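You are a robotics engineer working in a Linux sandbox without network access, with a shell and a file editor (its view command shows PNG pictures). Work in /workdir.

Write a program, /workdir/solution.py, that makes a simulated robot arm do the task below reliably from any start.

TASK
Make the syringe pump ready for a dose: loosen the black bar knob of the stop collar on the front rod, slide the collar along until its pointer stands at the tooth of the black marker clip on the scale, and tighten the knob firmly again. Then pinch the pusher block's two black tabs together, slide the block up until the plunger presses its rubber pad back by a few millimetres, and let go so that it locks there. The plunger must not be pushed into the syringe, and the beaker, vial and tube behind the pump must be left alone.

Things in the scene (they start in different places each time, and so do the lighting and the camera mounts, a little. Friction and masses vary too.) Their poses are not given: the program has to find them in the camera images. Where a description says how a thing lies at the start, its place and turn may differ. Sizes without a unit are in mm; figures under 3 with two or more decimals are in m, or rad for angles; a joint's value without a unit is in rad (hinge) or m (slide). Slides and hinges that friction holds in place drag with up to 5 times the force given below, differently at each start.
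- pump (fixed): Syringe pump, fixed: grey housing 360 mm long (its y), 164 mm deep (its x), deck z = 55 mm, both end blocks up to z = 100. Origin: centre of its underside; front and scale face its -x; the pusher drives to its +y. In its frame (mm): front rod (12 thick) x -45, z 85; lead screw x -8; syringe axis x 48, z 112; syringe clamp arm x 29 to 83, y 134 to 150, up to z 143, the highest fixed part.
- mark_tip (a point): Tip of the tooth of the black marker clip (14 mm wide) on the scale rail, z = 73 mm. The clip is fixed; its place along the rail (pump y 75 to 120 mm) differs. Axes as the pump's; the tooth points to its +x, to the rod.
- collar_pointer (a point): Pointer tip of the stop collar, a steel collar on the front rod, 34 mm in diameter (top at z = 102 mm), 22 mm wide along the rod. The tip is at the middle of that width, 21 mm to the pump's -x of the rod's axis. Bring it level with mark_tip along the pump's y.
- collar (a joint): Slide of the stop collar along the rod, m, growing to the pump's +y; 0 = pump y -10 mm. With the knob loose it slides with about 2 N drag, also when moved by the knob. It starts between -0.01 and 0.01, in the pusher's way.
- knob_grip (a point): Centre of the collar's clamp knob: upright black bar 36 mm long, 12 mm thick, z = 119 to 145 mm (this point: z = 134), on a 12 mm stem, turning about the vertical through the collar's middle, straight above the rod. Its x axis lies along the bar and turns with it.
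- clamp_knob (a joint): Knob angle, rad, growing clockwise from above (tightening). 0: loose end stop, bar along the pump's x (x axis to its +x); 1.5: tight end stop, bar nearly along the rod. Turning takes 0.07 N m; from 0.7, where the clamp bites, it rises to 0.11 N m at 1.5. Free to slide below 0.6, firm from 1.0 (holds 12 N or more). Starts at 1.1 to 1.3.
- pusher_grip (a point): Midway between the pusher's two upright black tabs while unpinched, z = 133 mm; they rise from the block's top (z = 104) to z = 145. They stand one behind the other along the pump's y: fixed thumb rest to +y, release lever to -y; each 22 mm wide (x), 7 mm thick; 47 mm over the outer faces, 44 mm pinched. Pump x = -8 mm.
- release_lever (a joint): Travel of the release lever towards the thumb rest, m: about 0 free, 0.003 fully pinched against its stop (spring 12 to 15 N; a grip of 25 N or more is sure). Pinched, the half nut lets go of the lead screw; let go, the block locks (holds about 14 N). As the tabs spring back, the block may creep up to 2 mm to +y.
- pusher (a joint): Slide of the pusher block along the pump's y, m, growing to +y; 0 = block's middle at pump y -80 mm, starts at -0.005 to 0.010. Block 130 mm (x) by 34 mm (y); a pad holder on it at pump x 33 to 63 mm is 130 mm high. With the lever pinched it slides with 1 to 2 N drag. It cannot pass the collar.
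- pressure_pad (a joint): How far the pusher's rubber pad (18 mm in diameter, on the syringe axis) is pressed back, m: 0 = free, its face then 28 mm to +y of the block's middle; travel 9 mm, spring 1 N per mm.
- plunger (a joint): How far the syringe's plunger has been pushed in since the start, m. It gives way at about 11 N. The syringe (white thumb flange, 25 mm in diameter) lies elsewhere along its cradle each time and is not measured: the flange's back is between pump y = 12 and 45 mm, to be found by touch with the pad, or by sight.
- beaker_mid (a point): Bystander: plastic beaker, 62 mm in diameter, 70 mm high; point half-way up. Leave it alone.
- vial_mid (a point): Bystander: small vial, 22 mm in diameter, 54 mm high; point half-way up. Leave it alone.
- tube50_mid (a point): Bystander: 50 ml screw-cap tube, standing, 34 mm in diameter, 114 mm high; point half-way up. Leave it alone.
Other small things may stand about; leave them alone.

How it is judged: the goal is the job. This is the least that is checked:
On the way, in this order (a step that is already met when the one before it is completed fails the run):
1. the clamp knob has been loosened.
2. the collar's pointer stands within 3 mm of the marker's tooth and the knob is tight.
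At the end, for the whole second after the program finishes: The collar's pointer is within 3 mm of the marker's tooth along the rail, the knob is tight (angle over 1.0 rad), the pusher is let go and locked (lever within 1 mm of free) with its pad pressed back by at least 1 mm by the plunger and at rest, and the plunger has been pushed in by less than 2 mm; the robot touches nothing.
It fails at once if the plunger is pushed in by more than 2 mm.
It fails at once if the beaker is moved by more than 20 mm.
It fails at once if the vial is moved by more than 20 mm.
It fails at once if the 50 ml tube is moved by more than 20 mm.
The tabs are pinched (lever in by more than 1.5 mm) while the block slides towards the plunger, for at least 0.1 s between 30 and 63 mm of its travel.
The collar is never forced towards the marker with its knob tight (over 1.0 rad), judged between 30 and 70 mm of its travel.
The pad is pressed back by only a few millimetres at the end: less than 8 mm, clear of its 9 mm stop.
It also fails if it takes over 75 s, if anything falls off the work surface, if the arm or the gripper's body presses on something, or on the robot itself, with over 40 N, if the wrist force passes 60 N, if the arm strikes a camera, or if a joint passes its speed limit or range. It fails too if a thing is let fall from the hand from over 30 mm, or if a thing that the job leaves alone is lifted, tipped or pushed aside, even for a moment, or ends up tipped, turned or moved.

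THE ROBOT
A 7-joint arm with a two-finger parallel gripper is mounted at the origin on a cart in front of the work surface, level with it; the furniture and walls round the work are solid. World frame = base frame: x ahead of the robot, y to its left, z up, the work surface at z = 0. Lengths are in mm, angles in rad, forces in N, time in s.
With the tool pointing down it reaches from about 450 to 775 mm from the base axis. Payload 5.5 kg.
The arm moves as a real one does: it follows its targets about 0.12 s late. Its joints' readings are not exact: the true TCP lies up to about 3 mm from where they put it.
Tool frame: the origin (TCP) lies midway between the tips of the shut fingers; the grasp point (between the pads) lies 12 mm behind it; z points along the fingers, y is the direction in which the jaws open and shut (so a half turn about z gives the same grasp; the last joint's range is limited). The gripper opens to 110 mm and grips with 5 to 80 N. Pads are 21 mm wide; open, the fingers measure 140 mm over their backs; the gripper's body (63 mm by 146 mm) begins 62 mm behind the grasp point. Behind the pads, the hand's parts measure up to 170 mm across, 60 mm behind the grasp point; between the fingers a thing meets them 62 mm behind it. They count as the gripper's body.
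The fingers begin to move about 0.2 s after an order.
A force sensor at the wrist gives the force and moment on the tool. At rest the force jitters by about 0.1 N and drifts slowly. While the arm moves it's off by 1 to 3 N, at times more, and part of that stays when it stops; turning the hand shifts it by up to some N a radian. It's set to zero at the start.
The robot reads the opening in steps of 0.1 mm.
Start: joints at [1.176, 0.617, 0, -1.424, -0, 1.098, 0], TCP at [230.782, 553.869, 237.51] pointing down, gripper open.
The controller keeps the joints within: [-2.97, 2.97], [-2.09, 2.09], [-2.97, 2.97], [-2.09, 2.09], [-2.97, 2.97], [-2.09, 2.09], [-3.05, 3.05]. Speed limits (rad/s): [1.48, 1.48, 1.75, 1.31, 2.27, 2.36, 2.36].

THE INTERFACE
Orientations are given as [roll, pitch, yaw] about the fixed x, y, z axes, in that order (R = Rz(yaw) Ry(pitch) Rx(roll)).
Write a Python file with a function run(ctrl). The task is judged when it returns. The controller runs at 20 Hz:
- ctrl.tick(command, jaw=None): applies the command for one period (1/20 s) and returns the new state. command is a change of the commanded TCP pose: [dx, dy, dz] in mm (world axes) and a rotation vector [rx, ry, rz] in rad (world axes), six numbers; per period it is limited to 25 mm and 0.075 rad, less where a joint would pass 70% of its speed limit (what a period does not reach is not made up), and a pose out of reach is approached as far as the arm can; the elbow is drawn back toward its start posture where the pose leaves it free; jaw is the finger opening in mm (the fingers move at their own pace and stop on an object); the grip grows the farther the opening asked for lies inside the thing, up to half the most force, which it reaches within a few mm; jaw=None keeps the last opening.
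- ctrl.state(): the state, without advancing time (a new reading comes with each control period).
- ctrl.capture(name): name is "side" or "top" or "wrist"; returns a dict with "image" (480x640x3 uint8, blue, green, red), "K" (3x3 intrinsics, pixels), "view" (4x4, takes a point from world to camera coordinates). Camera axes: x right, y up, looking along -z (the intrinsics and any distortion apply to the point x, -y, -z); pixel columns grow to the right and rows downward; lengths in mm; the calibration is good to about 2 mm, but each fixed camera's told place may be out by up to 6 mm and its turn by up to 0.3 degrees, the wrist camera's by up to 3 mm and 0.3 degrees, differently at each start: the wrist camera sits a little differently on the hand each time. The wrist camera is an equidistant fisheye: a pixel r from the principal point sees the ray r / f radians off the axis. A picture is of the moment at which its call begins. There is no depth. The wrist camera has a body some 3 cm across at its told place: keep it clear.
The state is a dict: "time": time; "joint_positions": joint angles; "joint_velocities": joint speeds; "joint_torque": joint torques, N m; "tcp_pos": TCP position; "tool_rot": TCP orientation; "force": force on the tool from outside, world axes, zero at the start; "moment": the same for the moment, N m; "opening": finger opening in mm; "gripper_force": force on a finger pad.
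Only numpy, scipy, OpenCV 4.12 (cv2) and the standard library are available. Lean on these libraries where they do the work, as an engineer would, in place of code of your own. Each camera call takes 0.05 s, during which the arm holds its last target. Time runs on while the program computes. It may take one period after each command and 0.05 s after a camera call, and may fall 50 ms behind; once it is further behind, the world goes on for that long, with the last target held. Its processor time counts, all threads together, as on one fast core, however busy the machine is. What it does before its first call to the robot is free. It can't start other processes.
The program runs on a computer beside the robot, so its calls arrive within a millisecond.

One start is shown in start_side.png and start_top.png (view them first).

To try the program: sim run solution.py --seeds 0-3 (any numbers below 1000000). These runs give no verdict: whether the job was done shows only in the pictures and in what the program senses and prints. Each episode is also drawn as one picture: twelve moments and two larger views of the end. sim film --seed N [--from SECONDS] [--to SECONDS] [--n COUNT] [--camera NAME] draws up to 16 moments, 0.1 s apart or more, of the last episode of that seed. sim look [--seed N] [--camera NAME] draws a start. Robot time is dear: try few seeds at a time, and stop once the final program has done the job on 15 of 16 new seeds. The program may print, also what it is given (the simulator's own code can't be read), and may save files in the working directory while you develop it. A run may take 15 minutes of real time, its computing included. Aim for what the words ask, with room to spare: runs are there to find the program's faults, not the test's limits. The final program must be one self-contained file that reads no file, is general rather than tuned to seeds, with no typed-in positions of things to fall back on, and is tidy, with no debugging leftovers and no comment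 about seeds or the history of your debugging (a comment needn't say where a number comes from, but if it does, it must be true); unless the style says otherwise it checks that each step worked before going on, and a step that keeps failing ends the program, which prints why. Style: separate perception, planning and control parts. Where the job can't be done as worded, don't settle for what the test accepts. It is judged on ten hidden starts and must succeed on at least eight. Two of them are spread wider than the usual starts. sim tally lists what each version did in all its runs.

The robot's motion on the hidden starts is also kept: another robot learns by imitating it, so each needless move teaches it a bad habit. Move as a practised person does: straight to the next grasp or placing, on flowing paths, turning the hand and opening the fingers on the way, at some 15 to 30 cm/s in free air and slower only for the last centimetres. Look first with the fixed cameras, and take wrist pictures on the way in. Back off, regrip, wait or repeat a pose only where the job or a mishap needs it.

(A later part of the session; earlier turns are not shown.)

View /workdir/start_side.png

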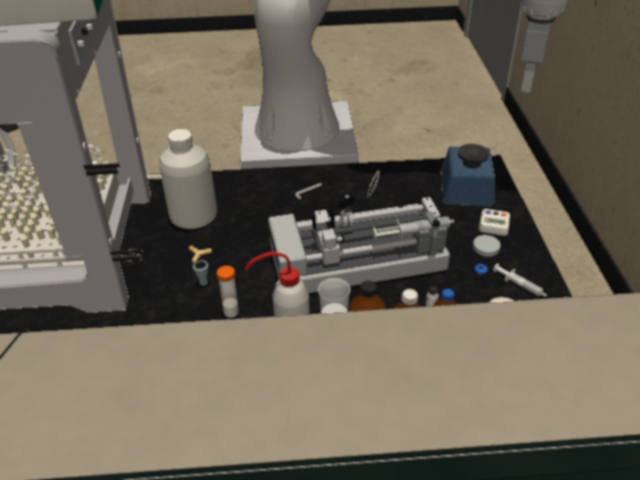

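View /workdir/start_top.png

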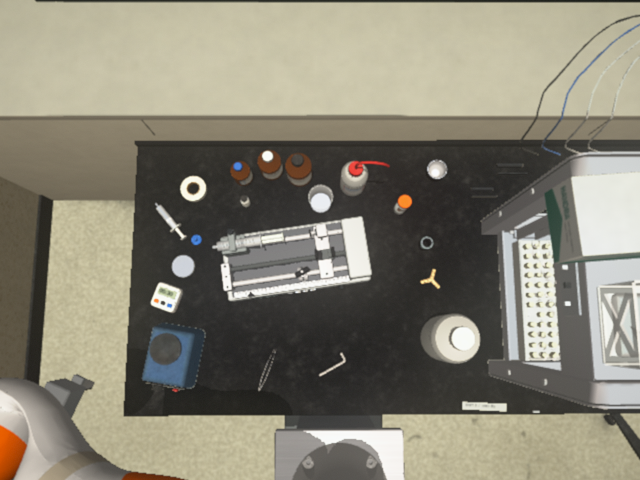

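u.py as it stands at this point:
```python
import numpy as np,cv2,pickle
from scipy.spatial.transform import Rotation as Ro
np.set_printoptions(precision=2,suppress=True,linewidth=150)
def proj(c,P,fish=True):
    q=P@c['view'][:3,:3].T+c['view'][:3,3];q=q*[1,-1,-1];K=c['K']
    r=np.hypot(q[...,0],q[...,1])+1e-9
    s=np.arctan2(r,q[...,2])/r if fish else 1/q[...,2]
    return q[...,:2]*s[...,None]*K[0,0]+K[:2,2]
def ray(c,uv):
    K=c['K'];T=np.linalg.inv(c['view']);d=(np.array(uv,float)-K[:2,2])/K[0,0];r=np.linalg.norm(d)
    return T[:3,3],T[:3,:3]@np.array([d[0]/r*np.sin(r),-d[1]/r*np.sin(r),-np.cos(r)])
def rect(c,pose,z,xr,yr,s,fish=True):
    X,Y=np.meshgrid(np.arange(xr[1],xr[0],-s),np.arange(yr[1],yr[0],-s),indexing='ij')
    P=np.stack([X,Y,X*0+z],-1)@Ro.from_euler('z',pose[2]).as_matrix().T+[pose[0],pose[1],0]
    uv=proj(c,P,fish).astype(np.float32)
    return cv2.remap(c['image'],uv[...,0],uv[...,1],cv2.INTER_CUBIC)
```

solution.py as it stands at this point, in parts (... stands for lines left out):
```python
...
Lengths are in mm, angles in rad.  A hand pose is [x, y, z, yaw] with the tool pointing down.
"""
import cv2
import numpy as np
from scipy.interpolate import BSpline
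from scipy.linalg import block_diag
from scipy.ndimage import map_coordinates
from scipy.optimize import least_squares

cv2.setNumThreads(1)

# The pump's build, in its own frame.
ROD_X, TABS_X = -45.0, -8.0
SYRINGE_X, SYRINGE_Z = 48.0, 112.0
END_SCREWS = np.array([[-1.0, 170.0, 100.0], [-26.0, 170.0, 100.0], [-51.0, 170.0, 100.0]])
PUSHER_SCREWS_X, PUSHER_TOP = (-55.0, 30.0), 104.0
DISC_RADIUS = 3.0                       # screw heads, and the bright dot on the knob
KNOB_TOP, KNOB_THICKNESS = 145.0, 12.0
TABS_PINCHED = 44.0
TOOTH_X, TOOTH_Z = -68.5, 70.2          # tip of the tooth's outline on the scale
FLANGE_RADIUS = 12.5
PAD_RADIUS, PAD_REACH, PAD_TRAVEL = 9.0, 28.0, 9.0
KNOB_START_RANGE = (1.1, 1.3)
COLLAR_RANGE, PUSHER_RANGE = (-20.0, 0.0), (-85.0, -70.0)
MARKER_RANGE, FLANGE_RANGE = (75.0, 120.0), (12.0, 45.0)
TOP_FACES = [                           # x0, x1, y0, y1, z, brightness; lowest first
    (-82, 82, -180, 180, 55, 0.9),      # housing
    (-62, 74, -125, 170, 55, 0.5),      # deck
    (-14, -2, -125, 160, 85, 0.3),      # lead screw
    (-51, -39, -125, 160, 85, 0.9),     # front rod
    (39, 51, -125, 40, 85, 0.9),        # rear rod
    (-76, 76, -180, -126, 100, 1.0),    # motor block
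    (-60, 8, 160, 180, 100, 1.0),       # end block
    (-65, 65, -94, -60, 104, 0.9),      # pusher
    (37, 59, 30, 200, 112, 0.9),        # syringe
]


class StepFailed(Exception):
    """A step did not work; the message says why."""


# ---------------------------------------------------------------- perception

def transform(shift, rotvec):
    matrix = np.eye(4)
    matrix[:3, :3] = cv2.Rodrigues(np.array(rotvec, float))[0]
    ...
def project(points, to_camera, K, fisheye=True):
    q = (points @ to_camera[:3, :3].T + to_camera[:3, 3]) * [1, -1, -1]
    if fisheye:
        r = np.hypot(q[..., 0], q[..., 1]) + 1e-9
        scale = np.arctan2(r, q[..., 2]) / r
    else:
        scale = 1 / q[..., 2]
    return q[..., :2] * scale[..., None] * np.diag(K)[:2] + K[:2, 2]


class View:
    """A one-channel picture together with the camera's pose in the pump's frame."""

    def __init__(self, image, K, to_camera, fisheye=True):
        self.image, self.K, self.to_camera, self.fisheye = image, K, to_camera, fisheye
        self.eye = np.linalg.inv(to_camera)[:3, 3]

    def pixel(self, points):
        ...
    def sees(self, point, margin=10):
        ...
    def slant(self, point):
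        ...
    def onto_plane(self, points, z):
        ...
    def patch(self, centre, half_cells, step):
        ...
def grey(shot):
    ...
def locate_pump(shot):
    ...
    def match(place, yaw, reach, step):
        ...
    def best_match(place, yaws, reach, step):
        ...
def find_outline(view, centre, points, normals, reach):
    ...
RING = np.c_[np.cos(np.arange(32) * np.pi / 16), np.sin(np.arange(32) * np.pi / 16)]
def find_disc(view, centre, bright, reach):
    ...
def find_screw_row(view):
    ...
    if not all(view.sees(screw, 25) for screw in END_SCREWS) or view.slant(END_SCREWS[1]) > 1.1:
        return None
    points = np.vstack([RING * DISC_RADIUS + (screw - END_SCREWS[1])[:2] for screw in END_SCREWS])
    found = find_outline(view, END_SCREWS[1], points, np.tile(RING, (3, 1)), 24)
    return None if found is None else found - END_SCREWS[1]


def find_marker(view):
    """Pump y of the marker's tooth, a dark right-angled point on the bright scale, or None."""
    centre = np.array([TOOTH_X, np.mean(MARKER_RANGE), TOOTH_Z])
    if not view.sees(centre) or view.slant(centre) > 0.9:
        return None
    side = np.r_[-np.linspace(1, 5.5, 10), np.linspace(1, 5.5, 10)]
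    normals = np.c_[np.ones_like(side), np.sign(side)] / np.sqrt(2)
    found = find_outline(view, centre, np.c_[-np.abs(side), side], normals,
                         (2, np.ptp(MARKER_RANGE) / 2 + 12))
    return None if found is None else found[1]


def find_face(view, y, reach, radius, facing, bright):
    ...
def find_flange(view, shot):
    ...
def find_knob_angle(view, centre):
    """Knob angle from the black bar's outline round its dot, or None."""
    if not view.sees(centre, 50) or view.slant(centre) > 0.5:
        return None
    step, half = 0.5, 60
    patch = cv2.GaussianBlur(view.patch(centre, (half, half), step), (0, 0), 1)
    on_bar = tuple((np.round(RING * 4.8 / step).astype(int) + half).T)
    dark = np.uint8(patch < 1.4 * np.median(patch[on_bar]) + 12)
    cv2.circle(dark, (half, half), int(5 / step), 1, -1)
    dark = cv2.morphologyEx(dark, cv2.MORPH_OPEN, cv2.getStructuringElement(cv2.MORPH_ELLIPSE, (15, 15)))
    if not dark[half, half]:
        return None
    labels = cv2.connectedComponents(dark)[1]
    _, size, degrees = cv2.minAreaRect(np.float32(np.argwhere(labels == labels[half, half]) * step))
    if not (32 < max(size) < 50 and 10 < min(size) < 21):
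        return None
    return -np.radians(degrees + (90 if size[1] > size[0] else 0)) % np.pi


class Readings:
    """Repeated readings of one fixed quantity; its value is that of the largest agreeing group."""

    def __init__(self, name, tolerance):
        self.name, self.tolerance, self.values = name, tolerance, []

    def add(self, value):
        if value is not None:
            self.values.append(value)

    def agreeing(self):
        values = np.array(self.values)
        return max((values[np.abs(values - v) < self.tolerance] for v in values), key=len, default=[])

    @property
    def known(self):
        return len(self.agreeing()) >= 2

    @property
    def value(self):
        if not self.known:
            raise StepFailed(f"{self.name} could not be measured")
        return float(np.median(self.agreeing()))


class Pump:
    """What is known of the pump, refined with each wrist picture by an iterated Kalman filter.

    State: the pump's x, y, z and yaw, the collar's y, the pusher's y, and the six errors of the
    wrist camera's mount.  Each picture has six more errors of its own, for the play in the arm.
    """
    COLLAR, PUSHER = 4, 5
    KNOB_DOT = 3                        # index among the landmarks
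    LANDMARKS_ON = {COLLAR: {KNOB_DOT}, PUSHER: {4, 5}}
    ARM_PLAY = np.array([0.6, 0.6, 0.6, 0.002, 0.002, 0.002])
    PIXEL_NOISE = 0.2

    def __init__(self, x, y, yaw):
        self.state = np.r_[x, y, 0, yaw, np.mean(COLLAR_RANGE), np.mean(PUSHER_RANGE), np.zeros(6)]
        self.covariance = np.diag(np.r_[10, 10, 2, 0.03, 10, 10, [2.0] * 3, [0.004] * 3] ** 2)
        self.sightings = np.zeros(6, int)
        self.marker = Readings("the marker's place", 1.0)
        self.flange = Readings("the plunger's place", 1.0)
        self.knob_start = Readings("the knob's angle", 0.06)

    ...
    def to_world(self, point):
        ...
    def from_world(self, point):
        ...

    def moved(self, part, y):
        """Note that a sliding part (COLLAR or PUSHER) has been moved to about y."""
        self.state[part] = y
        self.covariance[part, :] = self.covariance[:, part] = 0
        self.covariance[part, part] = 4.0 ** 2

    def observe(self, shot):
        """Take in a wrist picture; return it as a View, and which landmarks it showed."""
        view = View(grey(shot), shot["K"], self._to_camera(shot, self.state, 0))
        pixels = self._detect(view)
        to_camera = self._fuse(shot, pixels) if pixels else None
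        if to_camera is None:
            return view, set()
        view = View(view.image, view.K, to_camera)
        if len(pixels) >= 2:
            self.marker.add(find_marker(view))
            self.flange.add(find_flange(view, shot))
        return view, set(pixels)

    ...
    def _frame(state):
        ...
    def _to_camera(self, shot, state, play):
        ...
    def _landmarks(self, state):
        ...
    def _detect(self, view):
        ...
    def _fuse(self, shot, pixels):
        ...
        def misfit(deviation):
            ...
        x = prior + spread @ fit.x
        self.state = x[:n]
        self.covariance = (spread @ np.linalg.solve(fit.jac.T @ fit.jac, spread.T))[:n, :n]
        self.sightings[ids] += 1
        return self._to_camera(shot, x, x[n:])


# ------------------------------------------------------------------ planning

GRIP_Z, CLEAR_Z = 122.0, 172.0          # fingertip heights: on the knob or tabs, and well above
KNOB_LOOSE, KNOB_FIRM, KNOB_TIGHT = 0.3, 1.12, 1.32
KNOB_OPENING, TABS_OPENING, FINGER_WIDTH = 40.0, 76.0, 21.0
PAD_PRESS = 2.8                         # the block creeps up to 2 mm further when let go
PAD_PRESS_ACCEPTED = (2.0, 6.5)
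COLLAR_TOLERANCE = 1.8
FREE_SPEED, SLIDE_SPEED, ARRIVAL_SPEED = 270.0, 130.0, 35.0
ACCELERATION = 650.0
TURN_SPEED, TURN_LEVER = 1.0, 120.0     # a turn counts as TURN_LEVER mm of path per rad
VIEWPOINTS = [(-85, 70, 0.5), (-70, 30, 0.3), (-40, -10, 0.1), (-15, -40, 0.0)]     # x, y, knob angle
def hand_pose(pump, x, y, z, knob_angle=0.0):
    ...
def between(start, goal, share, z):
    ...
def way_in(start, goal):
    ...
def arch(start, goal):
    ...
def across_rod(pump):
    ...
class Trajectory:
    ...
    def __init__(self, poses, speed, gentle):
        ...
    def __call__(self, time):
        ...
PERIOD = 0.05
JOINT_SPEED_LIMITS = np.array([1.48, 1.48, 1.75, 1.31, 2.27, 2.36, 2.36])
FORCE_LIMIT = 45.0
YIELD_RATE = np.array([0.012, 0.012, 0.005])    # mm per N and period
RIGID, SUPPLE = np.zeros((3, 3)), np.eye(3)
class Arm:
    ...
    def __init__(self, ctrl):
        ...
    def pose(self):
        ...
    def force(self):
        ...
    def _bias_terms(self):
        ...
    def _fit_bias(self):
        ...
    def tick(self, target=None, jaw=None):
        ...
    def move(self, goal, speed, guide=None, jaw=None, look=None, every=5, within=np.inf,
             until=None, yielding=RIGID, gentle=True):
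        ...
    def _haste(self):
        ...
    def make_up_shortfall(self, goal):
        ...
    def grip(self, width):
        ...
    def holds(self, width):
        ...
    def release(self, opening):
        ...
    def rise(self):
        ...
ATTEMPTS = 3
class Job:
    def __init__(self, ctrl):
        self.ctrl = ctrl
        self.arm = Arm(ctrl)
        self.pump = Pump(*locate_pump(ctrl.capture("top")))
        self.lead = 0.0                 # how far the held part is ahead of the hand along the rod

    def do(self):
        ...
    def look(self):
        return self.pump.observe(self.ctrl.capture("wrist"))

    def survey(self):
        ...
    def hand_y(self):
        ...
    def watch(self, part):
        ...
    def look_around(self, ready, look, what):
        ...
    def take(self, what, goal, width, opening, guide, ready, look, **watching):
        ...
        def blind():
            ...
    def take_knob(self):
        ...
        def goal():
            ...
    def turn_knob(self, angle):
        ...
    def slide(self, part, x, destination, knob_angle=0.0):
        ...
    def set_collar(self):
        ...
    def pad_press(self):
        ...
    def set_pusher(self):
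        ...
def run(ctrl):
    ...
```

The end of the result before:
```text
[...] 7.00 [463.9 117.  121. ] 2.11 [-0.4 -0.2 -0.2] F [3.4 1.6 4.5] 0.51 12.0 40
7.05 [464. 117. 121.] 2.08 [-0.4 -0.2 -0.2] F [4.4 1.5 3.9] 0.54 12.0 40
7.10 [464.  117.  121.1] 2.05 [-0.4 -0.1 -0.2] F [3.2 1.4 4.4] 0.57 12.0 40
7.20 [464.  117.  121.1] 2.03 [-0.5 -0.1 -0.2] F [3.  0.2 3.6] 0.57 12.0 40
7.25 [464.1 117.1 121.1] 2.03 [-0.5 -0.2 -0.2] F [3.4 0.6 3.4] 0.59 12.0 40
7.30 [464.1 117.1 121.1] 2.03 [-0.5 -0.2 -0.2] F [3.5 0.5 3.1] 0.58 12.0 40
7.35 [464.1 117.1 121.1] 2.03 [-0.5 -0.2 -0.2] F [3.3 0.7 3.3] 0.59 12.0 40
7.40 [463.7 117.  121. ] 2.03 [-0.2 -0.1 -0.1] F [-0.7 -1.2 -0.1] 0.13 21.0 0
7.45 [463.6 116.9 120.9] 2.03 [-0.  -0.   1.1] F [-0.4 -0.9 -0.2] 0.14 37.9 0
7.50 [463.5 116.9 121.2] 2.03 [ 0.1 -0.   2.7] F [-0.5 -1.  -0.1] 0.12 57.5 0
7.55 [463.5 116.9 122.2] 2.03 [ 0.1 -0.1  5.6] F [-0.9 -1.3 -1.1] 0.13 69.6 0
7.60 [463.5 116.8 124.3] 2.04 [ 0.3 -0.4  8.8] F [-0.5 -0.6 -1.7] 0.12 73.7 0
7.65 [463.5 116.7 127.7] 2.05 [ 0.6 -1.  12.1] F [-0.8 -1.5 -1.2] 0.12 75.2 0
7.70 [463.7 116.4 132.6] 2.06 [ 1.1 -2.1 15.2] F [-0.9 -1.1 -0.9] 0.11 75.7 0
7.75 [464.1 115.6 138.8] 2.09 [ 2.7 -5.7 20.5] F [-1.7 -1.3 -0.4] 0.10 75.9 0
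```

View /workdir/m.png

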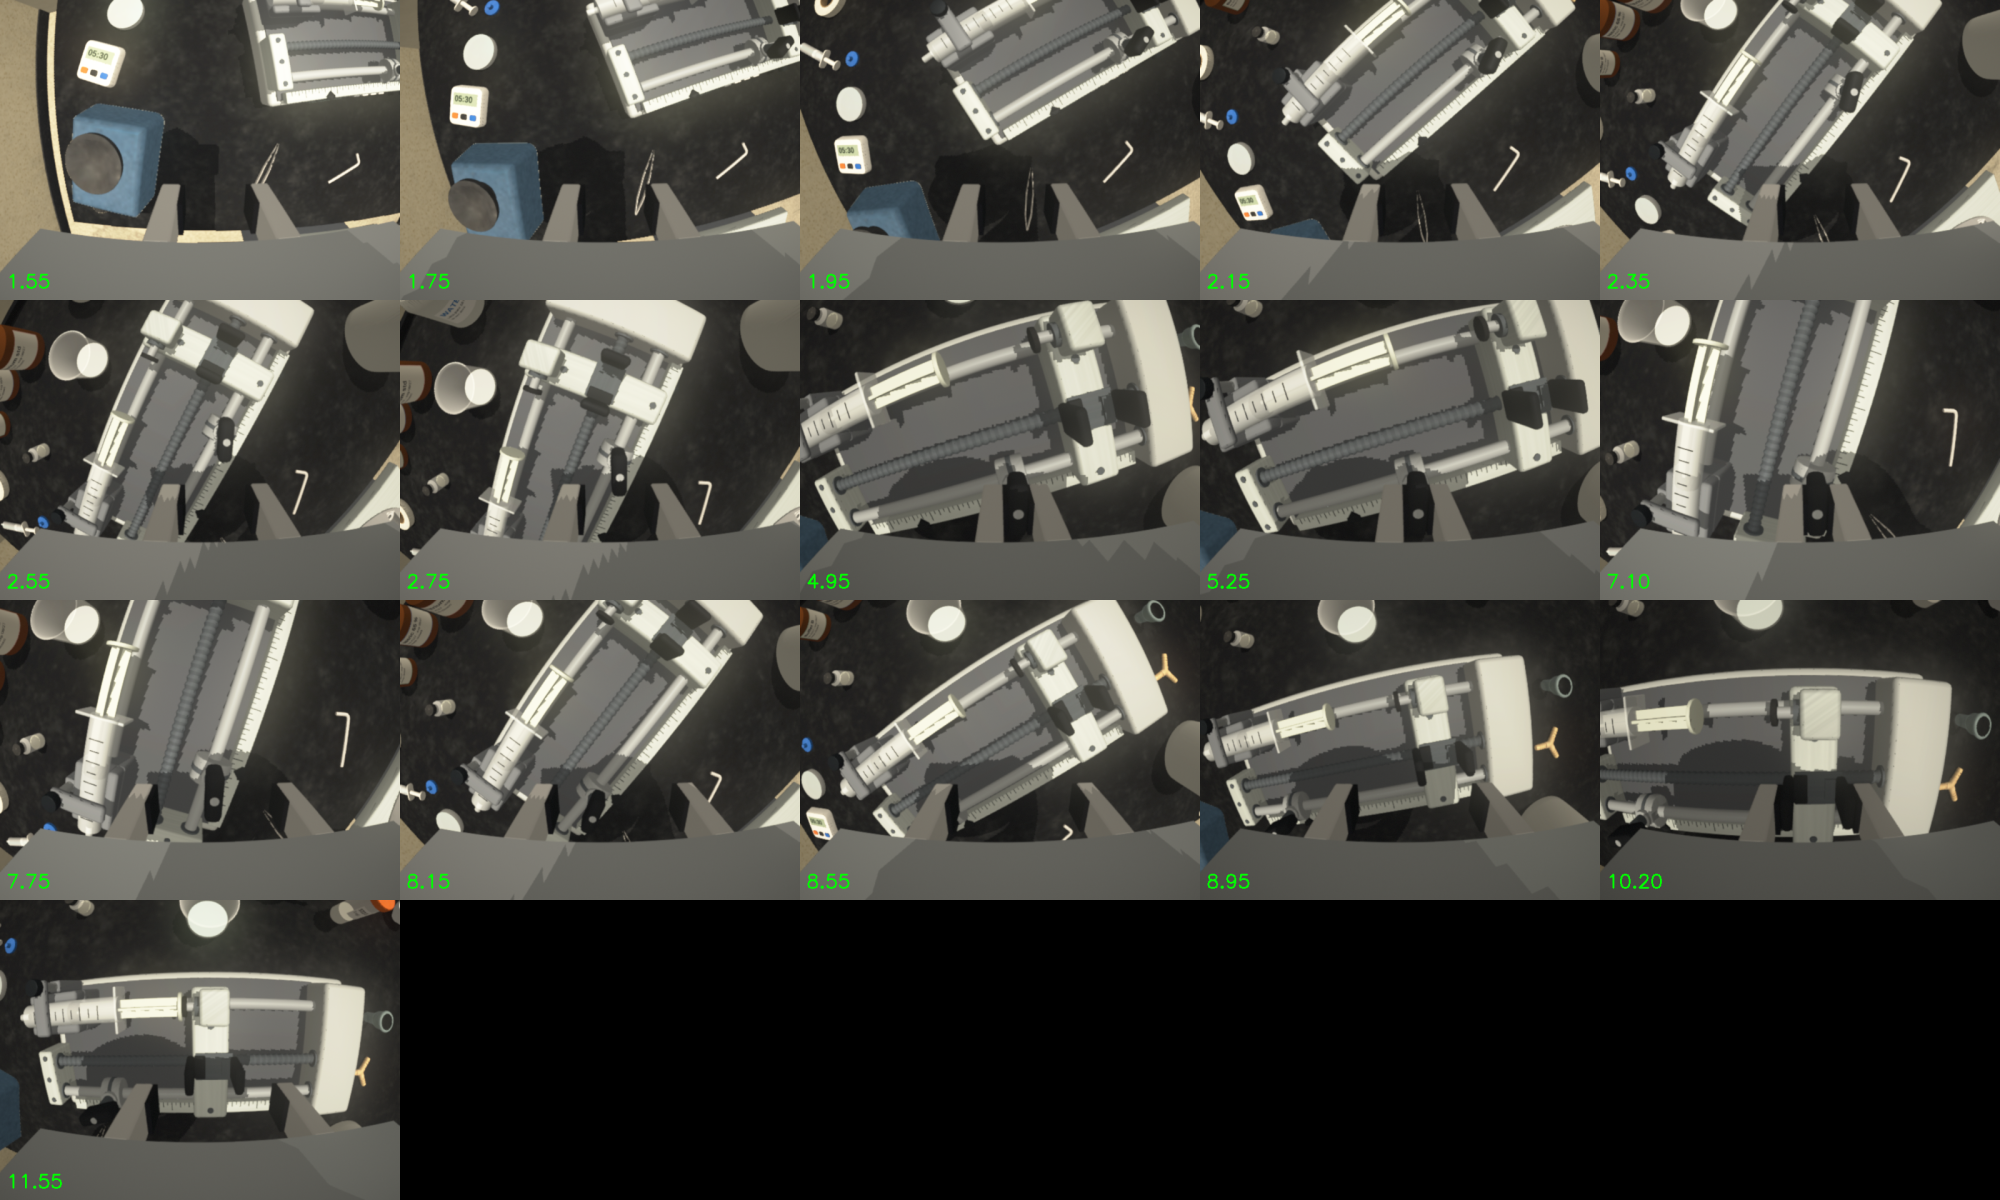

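```bash
cd /workdir; cat > fin.py <<'E'
from u import *
import solution as S
out=[]
for f in('51730','47925','60526','49157'):
    L=[e for e in pickle.load(open(f'd/log_{f}.pkl','rb')) if e[0]=='cap' and e[1]=='wrist'];row=[]
    for e in (L[0],L[5],L[-1]):
        c,s=e[2:]
        T=np.eye(4);T[:3,:3]=Ro.from_euler('xyz',s['tool_rot']).as_matrix()@np.array([[0,0,-1],[0,1,0],[1,0,0]]);T[:3,3]=s['tcp_pos']
        v=S.View(S.grey(c),c['K'],c['view']@T);p=v.patch(np.array([-12,0,10.5]),(110,280),.2)
        p=cv2.cvtColor(np.uint8(255*(p.clip(0,255)/255)**.6),8)
        for k in(-1,1):p[::4,int(280+k*s['opening']/.4)]=(0,0,255)
        p[170,::4]=p[70,::4]=(0,255,0);row.append(p)
    out.append(np.hstack(row))
cv2.imwrite('m.png',np.vstack(out))
E
python3 fin.py
```

View /workdir/m.png

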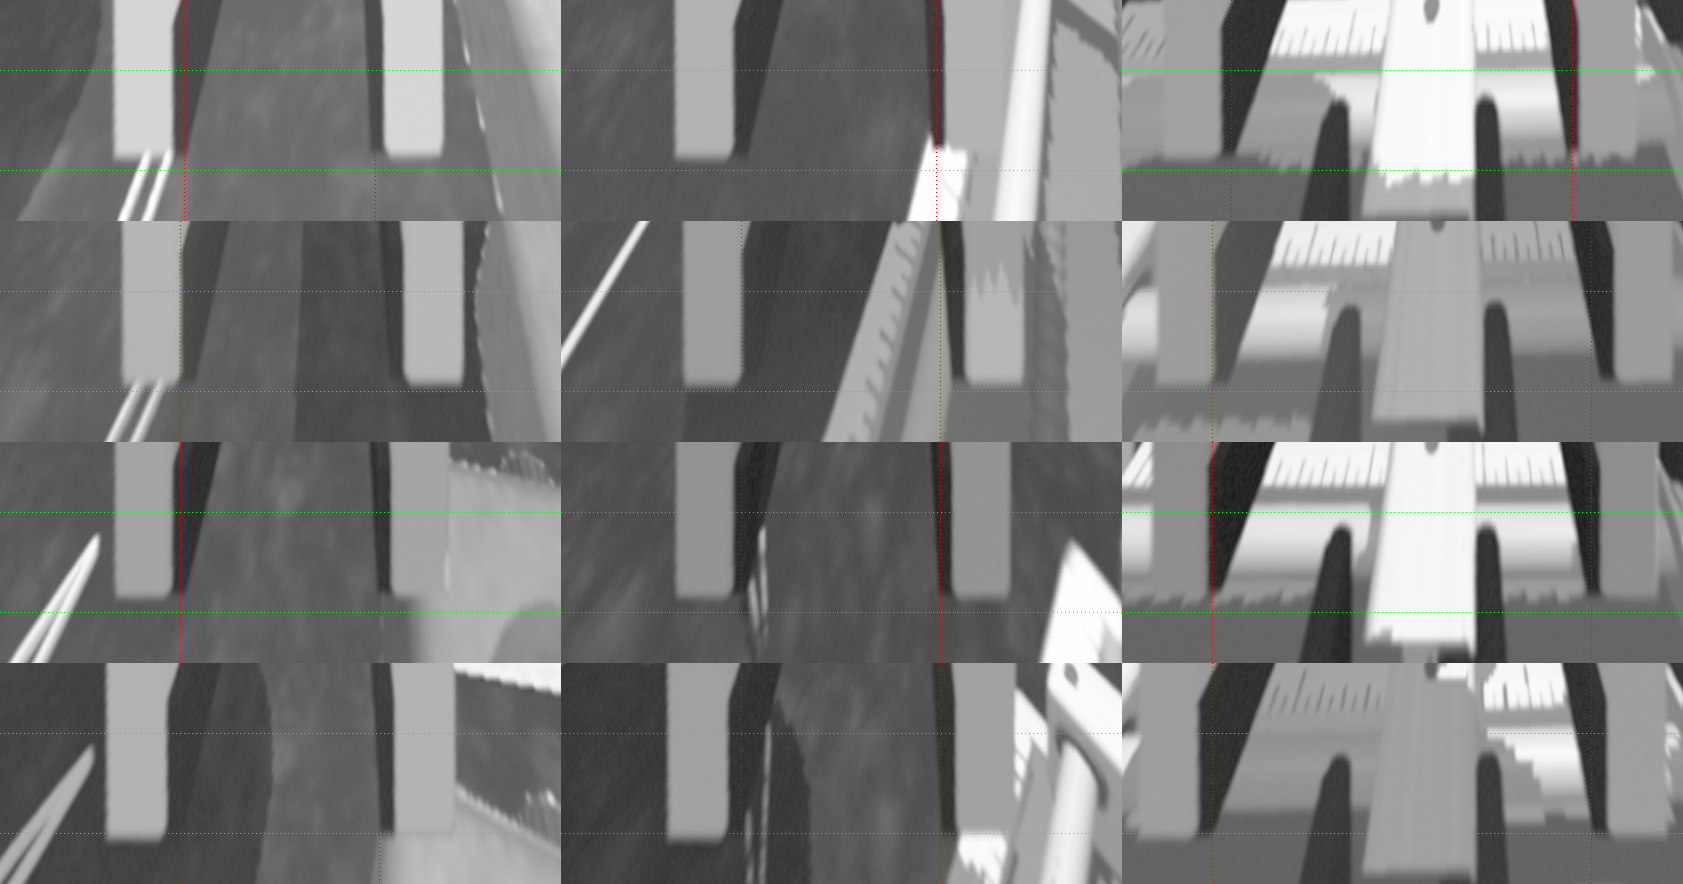

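```bash
cd /workdir; python3 - <<'E'
s=open('solution.py').read()
def rep(a,b):
    global s
    assert s.count(a)==1,a
    s=s.replace(a,b)
rep('''

class StepFailed''','''
FINGER_WIDTH, FINGER_PAD = 21.0, 2.3    # a finger's width, and the thickness of its black pad


class StepFailed''')
rep("KNOB_OPENING, TABS_OPENING, FINGER_WIDTH = 40.0, 76.0, 21.0","KNOB_OPENING, TABS_OPENING = 32.0, 76.0")
rep("the camera's pose in the pump's frame.","the camera's pose in some frame, mostly the pump's.")
rep('''def find_marker(''','''def find_fingertips(view, opening):
    """Inner corners of the grey fingertips: (where they should be, their pixels), or None.

    The view's frame lies on the fingers' side: x along them from the tips, y as the jaws open.
    """
    corners, pixels = [], []
    for side in (-1, 1):
        corner = np.array([0, side * (opening / 2 + FINGER_PAD), 0])
        points = np.r_[np.outer(np.linspace(2, 18, 16), [-1, 0]), np.outer(np.linspace(2, 9, 10), [0, side])]
        normals = np.repeat([[0.0, side], [-1.0, 0]], [16, 10], axis=0)
        found = find_outline(view, corner, points, normals, (9, 5))
        if found is None:
            return None
        corners.append(corner)
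        pixels.append(view.pixel(found))
    return np.array(corners), np.array(pixels)


def find_marker(''')
rep('''    def __init__(self, x, y, yaw):
''','''    def __init__(self, x, y, yaw, tool_to_camera):
        self.fingers_to_camera = tool_to_camera @ transform([-FINGER_WIDTH / 2, 0, 0], [0, -np.pi / 2, 0])
        self.mount_known = False
''')
rep('''    def observe(self''','''    def calibrate(self, shot, opening):
        """Tie the camera's mount to the hand by where the fingertips appear."""
        found = find_fingertips(View(grey(shot), shot["K"], self.fingers_to_camera), opening)
        if found:
            corners, pixels = found

            def expected(x):
                return project(corners, transform(x[6:9], x[9:12]) @ self.fingers_to_camera, shot["K"])

            self.mount_known = self._fuse(expected, pixels, self.FINGER_NOISE) is not None

    def observe(self''')
rep("    PIXEL_NOISE = 0.2\n","    DISC_NOISE, FINGER_NOISE = 0.2, 0.7     # pixels\n")
rep('''        to_camera = self._fuse(shot, pixels) if pixels else None
        if to_camera is None:
            return view, set()
        view = View(view.image, view.K, to_camera)
''','''        ids = list(pixels)

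        def expected(x):
            return project(self._landmarks(x)[ids], self._to_camera(shot, x, x[12:]), shot["K"])

        fitted = self._fuse(expected, np.array(list(pixels.values())), self.DISC_NOISE) if ids else None
        if fitted is None:
            return view, set()
        self.sightings[ids] += 1
        view = View(view.image, view.K, self._to_camera(shot, fitted, fitted[12:]))
''')
a=s.index("    def _fuse");b=s.index("# ------------------------------------------------------------------ planning")
s=s[:a]+'''    def _fuse(self, expected, pixels, noise):
        """Update the state; return it with the picture's own errors, or None if the pixels don't fit."""
        prior = np.r_[self.state, np.zeros(6)]
        spread = block_diag(np.linalg.cholesky(self.covariance), np.diag(self.ARM_PLAY))

        def misfit(deviation):
            return np.concatenate([(expected(prior + spread @ deviation) - pixels).ravel() / noise, deviation])

        fit = least_squares(misfit, np.zeros(len(prior)), method="lm", ftol=1e-3, xtol=1e-3)
        if fit.cost > 40:
            return None
        fitted = prior + spread @ fit.x
        self.state = fitted[:12].copy()
        self.covariance = (spread @ np.linalg.solve(fit.jac.T @ fit.jac, spread.T))[:12, :12]
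        return fitted


'''+s[b:]
rep('''        self.pump = Pump(*locate_pump(ctrl.capture("top")))
''','''        tool = transform(self.arm.state["tcp_pos"],
                         Rotation.from_euler("xyz", self.arm.state["tool_rot"]).as_rotvec())
        self.pump = Pump(*locate_pump(ctrl.capture("top")), ctrl.capture("wrist")["view"] @ tool)
''')
rep("from scipy.optimize import least_squares\n","from scipy.optimize import least_squares\nfrom scipy.spatial.transform import Rotation\n")
rep('''        return self.pump.observe(self.ctrl.capture("wrist"))
''','''        shot = self.ctrl.capture("wrist")
        if not self.pump.mount_known:
            self.pump.calibrate(shot, self.arm.state["opening"])
        return self.pump.observe(shot)
''')
open('solution.py','w').write(s)
E
cat > rep.py <<'E'
from u import *
import solution as S,sys,glob
Rm=lambda s:Ro.from_euler('xyz',s['tool_rot']).as_matrix()
ols=S.least_squares;cost=[0]
def ls(*a,**k):
    r=ols(*a,**k);cost[0]=r.cost;cost.append(r.x[12:]);return r
S.least_squares=ls
for f in('51730','47925','60526','49157'):
    A=pickle.load(open(f'd/log_{f}.pkl','rb'));L=[e for e in A if e[0]=='cap' and e[1]=='wrist']
    s=L[0][3];T=np.eye(4);T[:3,:3]=Rm(s);T[:3,3]=s['tcp_pos']
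    P=S.Pump(*S.locate_pump(A[0][2]),L[0][2]['view']@T)
    K=[e[3] for e in A if e[0]=='tick'];i=[k['gripper_force']>30 for k in K].index(True);g=K[i-3]
    print(f,'pushed',((K[i+8]['tcp_pos']-g['tcp_pos'])@Rm(g))[:2],'F',((K[i+1]['force']-g['force'])@Rm(g)),((K[i+8]['force']-g['force'])@Rm(g)))
    for e in L:
        c,s=e[2:]
        if s['time']>g['time']:break
        if not P.mount_known:P.calibrate(c,s['opening']);print('  cal',P.mount_known,cost[0])
        v,seen=P.observe(c);print('  ',seen,'%.1f'%cost[0],cost[-1],(P.to_world([-45,P.collar,122])-g['tcp_pos'])@Rm(g),P.state[6:9],P.state[9:]*1000,'%.3f'%P.yaw)
E
python3 rep.py
```

```text
51730 pushed [ 0.17 -0.55] F [ 1.25 -7.   -8.01] [ 1.96 -7.54 -9.38]
  cal True 0.39392432572932257
   set() 0.4 [0. 0. 0. 0. 0. 0.] [-10.88   1.22  -0.59] [ 0.49 -0.95  1.12] [-0.65 -0.35  0.34] -0.215
   set() 0.4 [0. 0. 0. 0. 0. 0.] [-10.88   1.22  -0.59] [ 0.49 -0.95  1.12] [-0.65 -0.35  0.34] -0.215
   set() 0.4 [0. 0. 0. 0. 0. 0.] [-10.88   1.22  -0.59] [ 0.49 -0.95  1.12] [-0.65 -0.35  0.34] -0.215
   {0, 1, 2} 1.3 [ 0.    0.04 -0.22 -0.05 -0.11  0.  ] [-8.94 -1.58  0.87] [ 0.39 -0.91  0.63] [-1.29 -1.26  0.36] -0.199
   {0, 1, 2, 3, 4} 1.3 [ 0.27 -0.04 -0.34  0.05 -0.29  0.16] [-2.11  0.48  1.34] [ 0.42 -1.08  0.54] [-0.25 -1.08  0.74] -0.199
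   {0, 1, 2, 3, 4} 1.4 [ 0.55 -0.13 -0.26  0.1  -0.4   0.04] [-2.05  0.09  1.53] [ 0.35 -1.2   0.6 ] [ 0.58 -1.44  1.47] -0.200
   {3, 4, 5} 0.7 [ 0.67 -0.16 -0.2  -0.18 -0.46  0.22] [-2.03 -0.21  1.76] [ 0.33 -1.11  0.67] [ 0.09 -1.42  2.49] -0.201
   {3, 4, 5} 0.5 [ 0.66 -0.18  0.03 -0.13 -0.22  0.31] [-1.96 -0.4   1.8 ] [ 0.31 -1.11  0.77] [ 0.15 -1.45  3.18] -0.202
47925 pushed [ 0.26 -3.62] F [  0.08 -33.11 -25.85] [ -0.81 -13.73   7.04]
  cal True 1.0967331022375992
   {0, 1, 2} 2.9 [ 0.04  0.09 -0.22 -0.08  0.02  0.04] [-0.41 -0.35  0.51] [-2.18 -0.25  0.42] [-1.28  1.59  1.22] 0.210
   {0, 1, 2, 3} 3.7 [ 0.07 -0.32 -0.26 -0.51 -0.14  0.23] [-4.56 -1.91  0.73] [-2.26 -0.2   0.33] [-1.74  1.03  1.58] 0.212
   {0, 1, 2, 3, 4} 2.7 [ 0.32 -0.54 -0.53 -0.67 -0.22 -0.08] [-3.85 -2.29  0.88] [-2.56 -0.14  0.26] [-2.23 -0.99  2.3 ] 0.211
   {0, 1, 2, 3, 4} 2.8 [ 0.44 -0.88 -0.67 -0.52 -0.42 -0.28] [-3.06 -2.82  1.01] [-2.89 -0.31  0.21] [-1.22 -3.21  3.63] 0.209
   {0, 1, 3, 4} 2.7 [ 0.47 -1.15 -0.44 -0.27 -0.69 -0.21] [-2.46 -3.24  0.95] [-3.12 -0.45  0.19] [-0.35 -4.71  5.12] 0.207
   {3, 4, 5} 2.5 [ 0.5  -1.02 -0.52 -0.67 -0.66  0.03] [-2.3  -3.62  0.96] [-3.18 -0.36  0.1 ] [-1.2  -5.17  6.74] 0.205
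   {3, 4, 5} 4.4 [ 0.34 -1.18 -0.74 -0.74 -0.87  0.46] [-2.16 -3.75  0.92] [-3.24 -0.3  -0.06] [-1.83 -5.7   7.79] 0.204
60526 pushed [ 0.09 -1.88] F [ -0.56 -19.59 -20.28] [ 1.28 -5.05  4.61]
  cal True 0.20818118905814506
   set() 0.2 [0. 0. 0. 0. 0. 0.] [ 2.18  6.39 -1.21] [-0.03 -1.14  0.38] [-0.71  0.02  0.14] -0.185
   set() 0.2 [0. 0. 0. 0. 0. 0.] [ 2.18  6.39 -1.21] [-0.03 -1.14  0.38] [-0.71  0.02  0.14] -0.185
   set() 0.2 [0. 0. 0. 0. 0. 0.] [ 2.18  6.39 -1.21] [-0.03 -1.14  0.38] [-0.71  0.02  0.14] -0.185
   {0, 1, 2, 3, 4} 1.5 [ 0.04  0.06 -0.26 -0.22 -0.22 -0.05] [-2.71 -0.81  0.6 ] [-0.22 -0.92 -0.23] [-2.68 -1.58 -0.2 ] -0.171
   {0, 1, 2, 3, 4} 1.2 [ 0.28 -0.13 -0.71 -0.05 -0.29 -0.23] [-2.39 -1.24  1.  ] [-0.39 -1.1  -0.32] [-1.55 -2.8  -0.14] -0.172
   {0, 1, 2, 3, 4} 0.9 [ 0.15 -0.37 -0.59 -0.03 -0.31 -0.3 ] [-2.01 -1.41  1.12] [-0.59 -1.3  -0.36] [-0.24 -4.21 -0.1 ] -0.172
   {0, 1, 2, 3, 4, 5} 2.1 [ 0.28 -0.53 -0.94  0.02 -0.51 -0.32] [-1.73 -1.58  1.24] [-0.73 -1.45 -0.4 ] [ 0.79 -5.23  0.19] -0.173
   {3, 4, 5} 1.1 [ 0.51 -0.74 -0.43 -0.59 -0.31  0.32] [-1.55 -1.74  1.26] [-0.76 -1.43 -0.4 ] [ 0.64 -5.48  0.87] -0.174
49157 pushed [ 0.5 -1.7] F [  1.92 -14.87 -15.83] [ 2.5  -5.73  2.74]
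  cal True 2.1875927698167783
   set() 2.2 [0. 0. 0. 0. 0. 0.] [-3.3  -2.18 -0.14] [-0.33  0.24  1.98] [-0.02  0.38  2.77] 0.030
   {0, 1, 2} 1.5 [-0.02  0.08 -0.21 -0.07  0.03  0.08] [-1.59  1.77  1.36] [-0.31  0.31  1.56] [-0.89  0.43  3.28] 0.050
   {0, 1, 2, 3, 4} 2.9 [ 0.12 -0.24 -0.11 -0.21 -0.02 -0.24] [-2.8   0.69  1.37] [-0.34  0.33  1.55] [-1.02  0.24  3.46] 0.048
   {0, 1, 2, 3, 4} 1.1 [ 0.34 -0.38 -0.29 -0.31 -0.19 -0.26] [-2.52  0.22  1.46] [-0.5   0.28  1.54] [-0.7  -0.82  3.94] 0.047
   {0, 1, 2, 3, 4} 1.9 [ 0.58 -0.44 -0.29 -0.06 -0.2  -0.25] [-2.08 -0.28  1.49] [-0.67  0.11  1.62] [ 0.47 -1.93  4.88] 0.046
   {0, 1, 2, 3, 4} 1.3 [ 0.49 -0.4  -0.19 -0.09 -0.65 -0.17] [-1.81 -0.61  1.48] [-0.86  0.07  1.71] [ 0.87 -3.08  5.73] 0.044
   {0, 3, 4, 5} 1.5 [ 0.68 -0.4  -0.51 -0.12 -0.46 -0.38] [-1.94 -1.05  1.69] [-0.83  0.11  1.69] [ 0.48 -2.81  7.19] 0.043
   {3, 4, 5} 1.6 [ 0.67 -0.43 -0.62 -0.33 -0.65 -0.32] [-1.9  -1.29  1.79] [-0.87  0.13  1.66] [ 0.29 -3.18  8.14] 0.042
```

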